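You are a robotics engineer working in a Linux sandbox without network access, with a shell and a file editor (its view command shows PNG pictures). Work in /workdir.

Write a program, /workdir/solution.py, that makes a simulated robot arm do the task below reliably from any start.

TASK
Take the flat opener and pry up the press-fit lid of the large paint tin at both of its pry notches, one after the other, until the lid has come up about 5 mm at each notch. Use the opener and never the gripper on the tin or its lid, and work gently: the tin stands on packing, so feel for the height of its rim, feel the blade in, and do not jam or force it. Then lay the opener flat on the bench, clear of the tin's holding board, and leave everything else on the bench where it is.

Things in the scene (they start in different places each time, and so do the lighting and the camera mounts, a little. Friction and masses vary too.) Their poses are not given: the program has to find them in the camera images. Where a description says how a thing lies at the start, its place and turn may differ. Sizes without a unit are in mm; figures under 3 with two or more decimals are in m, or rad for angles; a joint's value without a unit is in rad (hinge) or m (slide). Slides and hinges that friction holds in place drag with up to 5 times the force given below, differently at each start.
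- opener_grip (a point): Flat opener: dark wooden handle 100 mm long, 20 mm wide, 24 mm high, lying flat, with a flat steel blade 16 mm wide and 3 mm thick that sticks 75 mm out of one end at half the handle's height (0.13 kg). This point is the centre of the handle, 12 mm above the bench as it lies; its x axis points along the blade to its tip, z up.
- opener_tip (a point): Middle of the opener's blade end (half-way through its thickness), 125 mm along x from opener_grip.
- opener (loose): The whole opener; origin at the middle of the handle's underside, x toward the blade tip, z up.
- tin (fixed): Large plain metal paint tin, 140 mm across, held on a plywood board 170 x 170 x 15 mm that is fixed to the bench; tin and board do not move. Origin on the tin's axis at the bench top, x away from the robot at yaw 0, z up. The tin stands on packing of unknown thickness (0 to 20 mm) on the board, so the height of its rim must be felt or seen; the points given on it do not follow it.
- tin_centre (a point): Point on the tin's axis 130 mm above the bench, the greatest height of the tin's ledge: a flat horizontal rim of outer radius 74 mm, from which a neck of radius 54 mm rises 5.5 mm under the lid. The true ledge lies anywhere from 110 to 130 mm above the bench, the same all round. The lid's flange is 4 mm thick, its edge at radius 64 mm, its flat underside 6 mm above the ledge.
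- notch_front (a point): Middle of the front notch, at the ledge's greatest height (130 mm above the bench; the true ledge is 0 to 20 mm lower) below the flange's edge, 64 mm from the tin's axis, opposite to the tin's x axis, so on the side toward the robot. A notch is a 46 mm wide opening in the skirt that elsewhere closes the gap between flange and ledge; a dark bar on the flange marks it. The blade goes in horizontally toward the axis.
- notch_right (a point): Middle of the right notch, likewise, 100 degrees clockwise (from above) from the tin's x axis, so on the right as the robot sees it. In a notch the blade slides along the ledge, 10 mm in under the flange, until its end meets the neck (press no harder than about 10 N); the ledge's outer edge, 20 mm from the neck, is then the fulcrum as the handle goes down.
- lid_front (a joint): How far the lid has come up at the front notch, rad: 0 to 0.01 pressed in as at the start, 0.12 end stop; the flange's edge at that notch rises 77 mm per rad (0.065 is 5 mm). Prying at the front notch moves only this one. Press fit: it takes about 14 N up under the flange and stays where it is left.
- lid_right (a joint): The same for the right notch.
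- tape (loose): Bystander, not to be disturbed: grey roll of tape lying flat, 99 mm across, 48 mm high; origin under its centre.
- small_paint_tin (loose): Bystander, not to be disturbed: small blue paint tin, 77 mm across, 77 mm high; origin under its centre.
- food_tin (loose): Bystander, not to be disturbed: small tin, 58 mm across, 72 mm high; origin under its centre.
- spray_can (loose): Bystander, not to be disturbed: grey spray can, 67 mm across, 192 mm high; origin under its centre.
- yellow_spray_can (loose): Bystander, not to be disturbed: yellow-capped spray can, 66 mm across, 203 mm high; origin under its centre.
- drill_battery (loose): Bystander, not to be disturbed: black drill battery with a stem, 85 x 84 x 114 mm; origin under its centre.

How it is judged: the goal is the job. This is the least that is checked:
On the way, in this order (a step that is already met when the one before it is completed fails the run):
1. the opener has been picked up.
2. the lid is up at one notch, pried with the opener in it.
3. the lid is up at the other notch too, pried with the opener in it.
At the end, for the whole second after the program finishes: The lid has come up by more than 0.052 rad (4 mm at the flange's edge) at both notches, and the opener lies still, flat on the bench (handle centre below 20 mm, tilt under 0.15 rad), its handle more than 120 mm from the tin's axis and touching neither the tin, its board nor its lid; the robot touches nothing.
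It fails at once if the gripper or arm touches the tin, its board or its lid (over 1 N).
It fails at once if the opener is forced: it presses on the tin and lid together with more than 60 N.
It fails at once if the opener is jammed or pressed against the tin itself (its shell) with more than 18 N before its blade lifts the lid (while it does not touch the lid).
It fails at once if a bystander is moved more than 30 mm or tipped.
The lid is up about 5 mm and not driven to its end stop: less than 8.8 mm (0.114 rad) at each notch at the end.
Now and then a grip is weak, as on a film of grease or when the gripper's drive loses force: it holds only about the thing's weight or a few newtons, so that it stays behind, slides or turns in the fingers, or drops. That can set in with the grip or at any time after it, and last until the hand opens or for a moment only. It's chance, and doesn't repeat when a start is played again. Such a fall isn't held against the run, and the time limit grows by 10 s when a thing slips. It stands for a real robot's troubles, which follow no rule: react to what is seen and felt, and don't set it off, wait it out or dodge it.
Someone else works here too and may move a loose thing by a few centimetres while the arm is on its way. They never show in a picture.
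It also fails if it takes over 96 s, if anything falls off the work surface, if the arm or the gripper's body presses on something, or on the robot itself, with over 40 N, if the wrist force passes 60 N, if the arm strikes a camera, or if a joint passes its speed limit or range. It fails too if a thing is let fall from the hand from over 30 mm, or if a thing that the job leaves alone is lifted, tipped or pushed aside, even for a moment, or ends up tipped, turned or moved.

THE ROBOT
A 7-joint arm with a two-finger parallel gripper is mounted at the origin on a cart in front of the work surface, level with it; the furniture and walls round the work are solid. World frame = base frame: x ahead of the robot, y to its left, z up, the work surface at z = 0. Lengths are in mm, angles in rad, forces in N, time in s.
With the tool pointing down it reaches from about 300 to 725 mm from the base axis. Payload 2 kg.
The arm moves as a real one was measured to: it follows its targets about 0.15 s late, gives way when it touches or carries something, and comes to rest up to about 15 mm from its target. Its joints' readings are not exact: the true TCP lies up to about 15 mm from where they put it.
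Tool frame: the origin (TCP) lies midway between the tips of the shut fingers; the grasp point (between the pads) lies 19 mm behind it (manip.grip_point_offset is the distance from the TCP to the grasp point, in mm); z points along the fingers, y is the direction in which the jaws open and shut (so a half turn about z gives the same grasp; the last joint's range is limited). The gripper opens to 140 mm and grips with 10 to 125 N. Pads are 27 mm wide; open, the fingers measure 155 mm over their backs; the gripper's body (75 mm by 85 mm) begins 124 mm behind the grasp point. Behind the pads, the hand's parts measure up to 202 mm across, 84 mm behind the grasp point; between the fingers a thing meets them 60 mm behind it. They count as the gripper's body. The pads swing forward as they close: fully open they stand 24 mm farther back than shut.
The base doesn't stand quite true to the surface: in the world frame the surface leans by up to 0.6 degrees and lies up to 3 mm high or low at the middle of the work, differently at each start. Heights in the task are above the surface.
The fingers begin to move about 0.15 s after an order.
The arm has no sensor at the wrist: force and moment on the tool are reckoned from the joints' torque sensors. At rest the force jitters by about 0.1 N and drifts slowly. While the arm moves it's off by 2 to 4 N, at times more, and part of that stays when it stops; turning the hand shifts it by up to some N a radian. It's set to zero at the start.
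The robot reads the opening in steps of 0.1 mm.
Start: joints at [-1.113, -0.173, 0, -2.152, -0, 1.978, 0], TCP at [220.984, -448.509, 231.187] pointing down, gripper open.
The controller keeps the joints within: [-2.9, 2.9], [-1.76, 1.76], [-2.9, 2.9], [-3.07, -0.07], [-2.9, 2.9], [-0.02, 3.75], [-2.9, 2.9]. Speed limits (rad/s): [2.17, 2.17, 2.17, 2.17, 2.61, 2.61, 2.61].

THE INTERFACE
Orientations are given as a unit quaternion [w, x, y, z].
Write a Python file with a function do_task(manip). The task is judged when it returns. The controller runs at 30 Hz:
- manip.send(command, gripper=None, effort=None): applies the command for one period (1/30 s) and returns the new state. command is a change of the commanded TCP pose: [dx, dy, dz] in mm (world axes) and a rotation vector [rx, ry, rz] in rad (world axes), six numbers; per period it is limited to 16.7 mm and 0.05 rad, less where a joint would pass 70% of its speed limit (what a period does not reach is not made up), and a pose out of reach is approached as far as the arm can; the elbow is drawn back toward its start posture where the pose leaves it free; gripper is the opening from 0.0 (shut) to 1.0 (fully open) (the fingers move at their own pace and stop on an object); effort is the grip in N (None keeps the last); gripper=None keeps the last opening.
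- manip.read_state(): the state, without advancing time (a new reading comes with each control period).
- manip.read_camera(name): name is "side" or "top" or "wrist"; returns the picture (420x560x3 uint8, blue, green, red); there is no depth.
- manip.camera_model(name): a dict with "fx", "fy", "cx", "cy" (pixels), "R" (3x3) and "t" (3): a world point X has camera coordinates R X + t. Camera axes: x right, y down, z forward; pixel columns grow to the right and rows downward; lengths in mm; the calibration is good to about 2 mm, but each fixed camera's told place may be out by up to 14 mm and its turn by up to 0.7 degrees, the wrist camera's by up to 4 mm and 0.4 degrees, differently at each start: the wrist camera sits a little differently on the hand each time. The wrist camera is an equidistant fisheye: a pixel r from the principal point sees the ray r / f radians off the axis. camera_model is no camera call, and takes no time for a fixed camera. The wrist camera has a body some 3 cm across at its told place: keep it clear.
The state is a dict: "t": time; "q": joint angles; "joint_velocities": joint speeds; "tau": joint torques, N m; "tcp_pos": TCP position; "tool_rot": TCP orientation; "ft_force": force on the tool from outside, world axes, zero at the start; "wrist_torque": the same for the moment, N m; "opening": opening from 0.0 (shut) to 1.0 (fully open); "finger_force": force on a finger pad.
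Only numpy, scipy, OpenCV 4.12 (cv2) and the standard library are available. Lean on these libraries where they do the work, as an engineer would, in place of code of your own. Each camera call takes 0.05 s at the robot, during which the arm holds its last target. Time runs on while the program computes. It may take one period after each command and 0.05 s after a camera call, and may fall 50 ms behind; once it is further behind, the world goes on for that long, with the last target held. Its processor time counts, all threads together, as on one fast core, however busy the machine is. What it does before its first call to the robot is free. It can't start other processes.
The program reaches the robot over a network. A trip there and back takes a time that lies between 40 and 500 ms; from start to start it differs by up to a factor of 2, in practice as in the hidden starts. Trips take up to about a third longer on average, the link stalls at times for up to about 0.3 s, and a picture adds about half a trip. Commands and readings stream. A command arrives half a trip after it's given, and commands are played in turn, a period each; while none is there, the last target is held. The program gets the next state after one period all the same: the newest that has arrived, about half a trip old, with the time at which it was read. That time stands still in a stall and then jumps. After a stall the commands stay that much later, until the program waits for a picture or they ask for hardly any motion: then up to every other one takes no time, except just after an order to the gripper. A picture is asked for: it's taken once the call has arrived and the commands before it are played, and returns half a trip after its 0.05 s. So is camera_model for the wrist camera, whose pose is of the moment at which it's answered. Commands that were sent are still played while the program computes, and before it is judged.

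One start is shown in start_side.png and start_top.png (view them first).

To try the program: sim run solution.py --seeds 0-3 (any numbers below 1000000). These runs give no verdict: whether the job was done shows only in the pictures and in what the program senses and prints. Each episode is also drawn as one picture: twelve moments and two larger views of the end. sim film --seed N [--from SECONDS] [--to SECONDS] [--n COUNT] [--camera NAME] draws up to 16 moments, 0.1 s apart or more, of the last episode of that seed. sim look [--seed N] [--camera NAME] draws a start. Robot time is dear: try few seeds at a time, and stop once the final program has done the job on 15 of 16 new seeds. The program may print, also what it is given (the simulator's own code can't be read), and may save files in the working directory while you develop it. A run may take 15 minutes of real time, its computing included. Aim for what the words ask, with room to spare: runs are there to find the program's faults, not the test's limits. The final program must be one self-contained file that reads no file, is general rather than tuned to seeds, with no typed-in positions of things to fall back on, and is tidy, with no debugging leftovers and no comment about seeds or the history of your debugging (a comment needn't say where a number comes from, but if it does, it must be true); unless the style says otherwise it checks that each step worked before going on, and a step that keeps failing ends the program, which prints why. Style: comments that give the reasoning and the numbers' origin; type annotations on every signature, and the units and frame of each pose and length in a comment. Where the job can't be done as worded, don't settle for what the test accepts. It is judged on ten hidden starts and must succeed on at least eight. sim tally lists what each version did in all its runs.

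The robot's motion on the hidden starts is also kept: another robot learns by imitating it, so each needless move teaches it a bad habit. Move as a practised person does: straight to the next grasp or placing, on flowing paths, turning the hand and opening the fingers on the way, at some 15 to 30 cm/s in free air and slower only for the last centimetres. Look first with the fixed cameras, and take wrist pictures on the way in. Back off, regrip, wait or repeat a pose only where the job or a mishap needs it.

View /workdir/start_side.png

View /workdir/start_top.png

```bash
cd /workdir; ls -la; sim --help; nproc; python3 -c "import cv2,scipy,numpy;print(cv2.__version__,scipy.__version__,numpy.__version__)"
```

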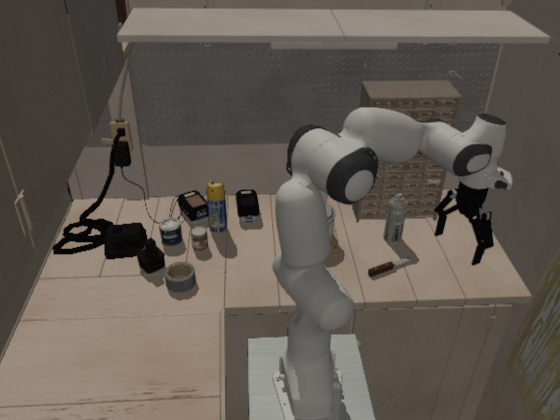

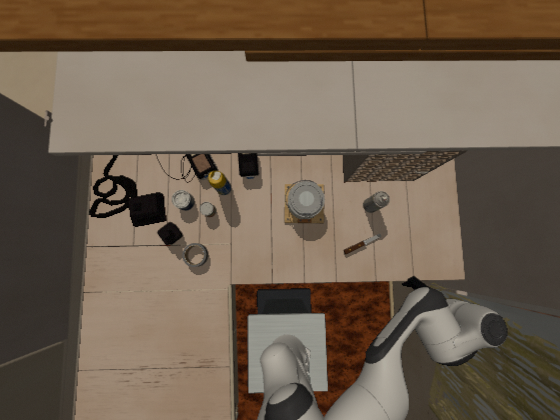

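```text
total 596
drwxr-xr-x  3 agent agent   4096 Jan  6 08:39 .
drwxr-xr-x 23 root  root    4096 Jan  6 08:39 ..
drwxr-xr-x  2 agent agent   4096 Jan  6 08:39 pics
-rw-r--r--  1 agent agent 302969 Jan  1  1970 start_side.png
-rw-r--r--  1 agent agent 291520 Jan  1  1970 start_top.png
usage: sim [-h] {run,look,film,tally} ...

positional arguments:
  {run,look,film,tally}

options:
  -h, --help            show this help message and exit
4
4.12.0 1.16.1 2.3.5
```

```bash
cd /workdir; for c in run look film tally; do sim $c --help; done; for s in 0 1 2 3; do sim look --seed $s --camera top; done; ls -la . pics
```

```text
usage: sim run [-h] [--seeds SEEDS] [--film] program

positional arguments:
  program

options:
  -h, --help     show this help message and exit
  --seeds SEEDS
  --film
usage: sim look [-h] [--seed SEED] [--camera CAMERA]

options:
  -h, --help       show this help message and exit
  --seed SEED
  --camera CAMERA
usage: sim film [-h] [--seed SEED] [--from START] [--to STOP] [--n N]
                [--camera CAMERA]

options:
  -h, --help       show this help message and exit
  --seed SEED
  --from START
  --to STOP
  --n N
  --camera CAMERA
usage: sim tally [-h] [program]

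positional arguments:
  program

options:
  -h, --help  show this help message and exit
picture: /workdir/pics/look_1.png
picture: /workdir/pics/look_2.png
picture: /workdir/pics/look_3.png
picture: /workdir/pics/look_4.png
.:
total 596
drwxr-xr-x  3 agent agent   4096 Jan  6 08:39 .
drwxr-xr-x 23 root  root    4096 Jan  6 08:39 ..
drwxr-xr-x  2 agent agent   4096 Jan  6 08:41 pics
-rw-r--r--  1 agent agent 302969 Jan  1  1970 start_side.png
-rw-r--r--  1 agent agent 291520 Jan  1  1970 start_top.png

pics:
total 1148
drwxr-xr-x 2 agent agent   4096 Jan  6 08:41 .
drwxr-xr-x 3 agent agent   4096 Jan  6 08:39 ..
-rw-r--r-- 1 agent agent 286479 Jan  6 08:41 look_1.png
-rw-r--r-- 1 agent agent 289519 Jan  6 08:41 look_2.png
-rw-r--r-- 1 agent agent 296599 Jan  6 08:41 look_3.png
-rw-r--r-- 1 agent agent 290011 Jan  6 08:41 look_4.png
```

```bash
cd /workdir; for s in 4 5 6 7 8 9 10 11; do sim look --seed $s --camera top; done; sim look --seed 0 --camera wrist; python3 -c "
import cv2,numpy as np
ims=[cv2.resize(cv2.imread(f'pics/look_{i}.png')[140:300,220:480],None,fx=2.4,fy=2.4,interpolation=cv2.INTER_CUBIC) for i in range(1,13)]
cv2.imwrite('m.png',np.vstack([np.hstack(ims[i:i+3]) for i in range(0,12,3)]))"
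```

View /workdir/m.png

View /workdir/pics/look_13.png

```text
picture: /workdir/pics/look_5.png
picture: /workdir/pics/look_6.png
picture: /workdir/pics/look_7.png
picture: /workdir/pics/look_8.png
picture: /workdir/pics/look_9.png
picture: /workdir/pics/look_10.png
picture: /workdir/pics/look_11.png
picture: /workdir/pics/look_12.png
picture: /workdir/pics/look_13.png
```

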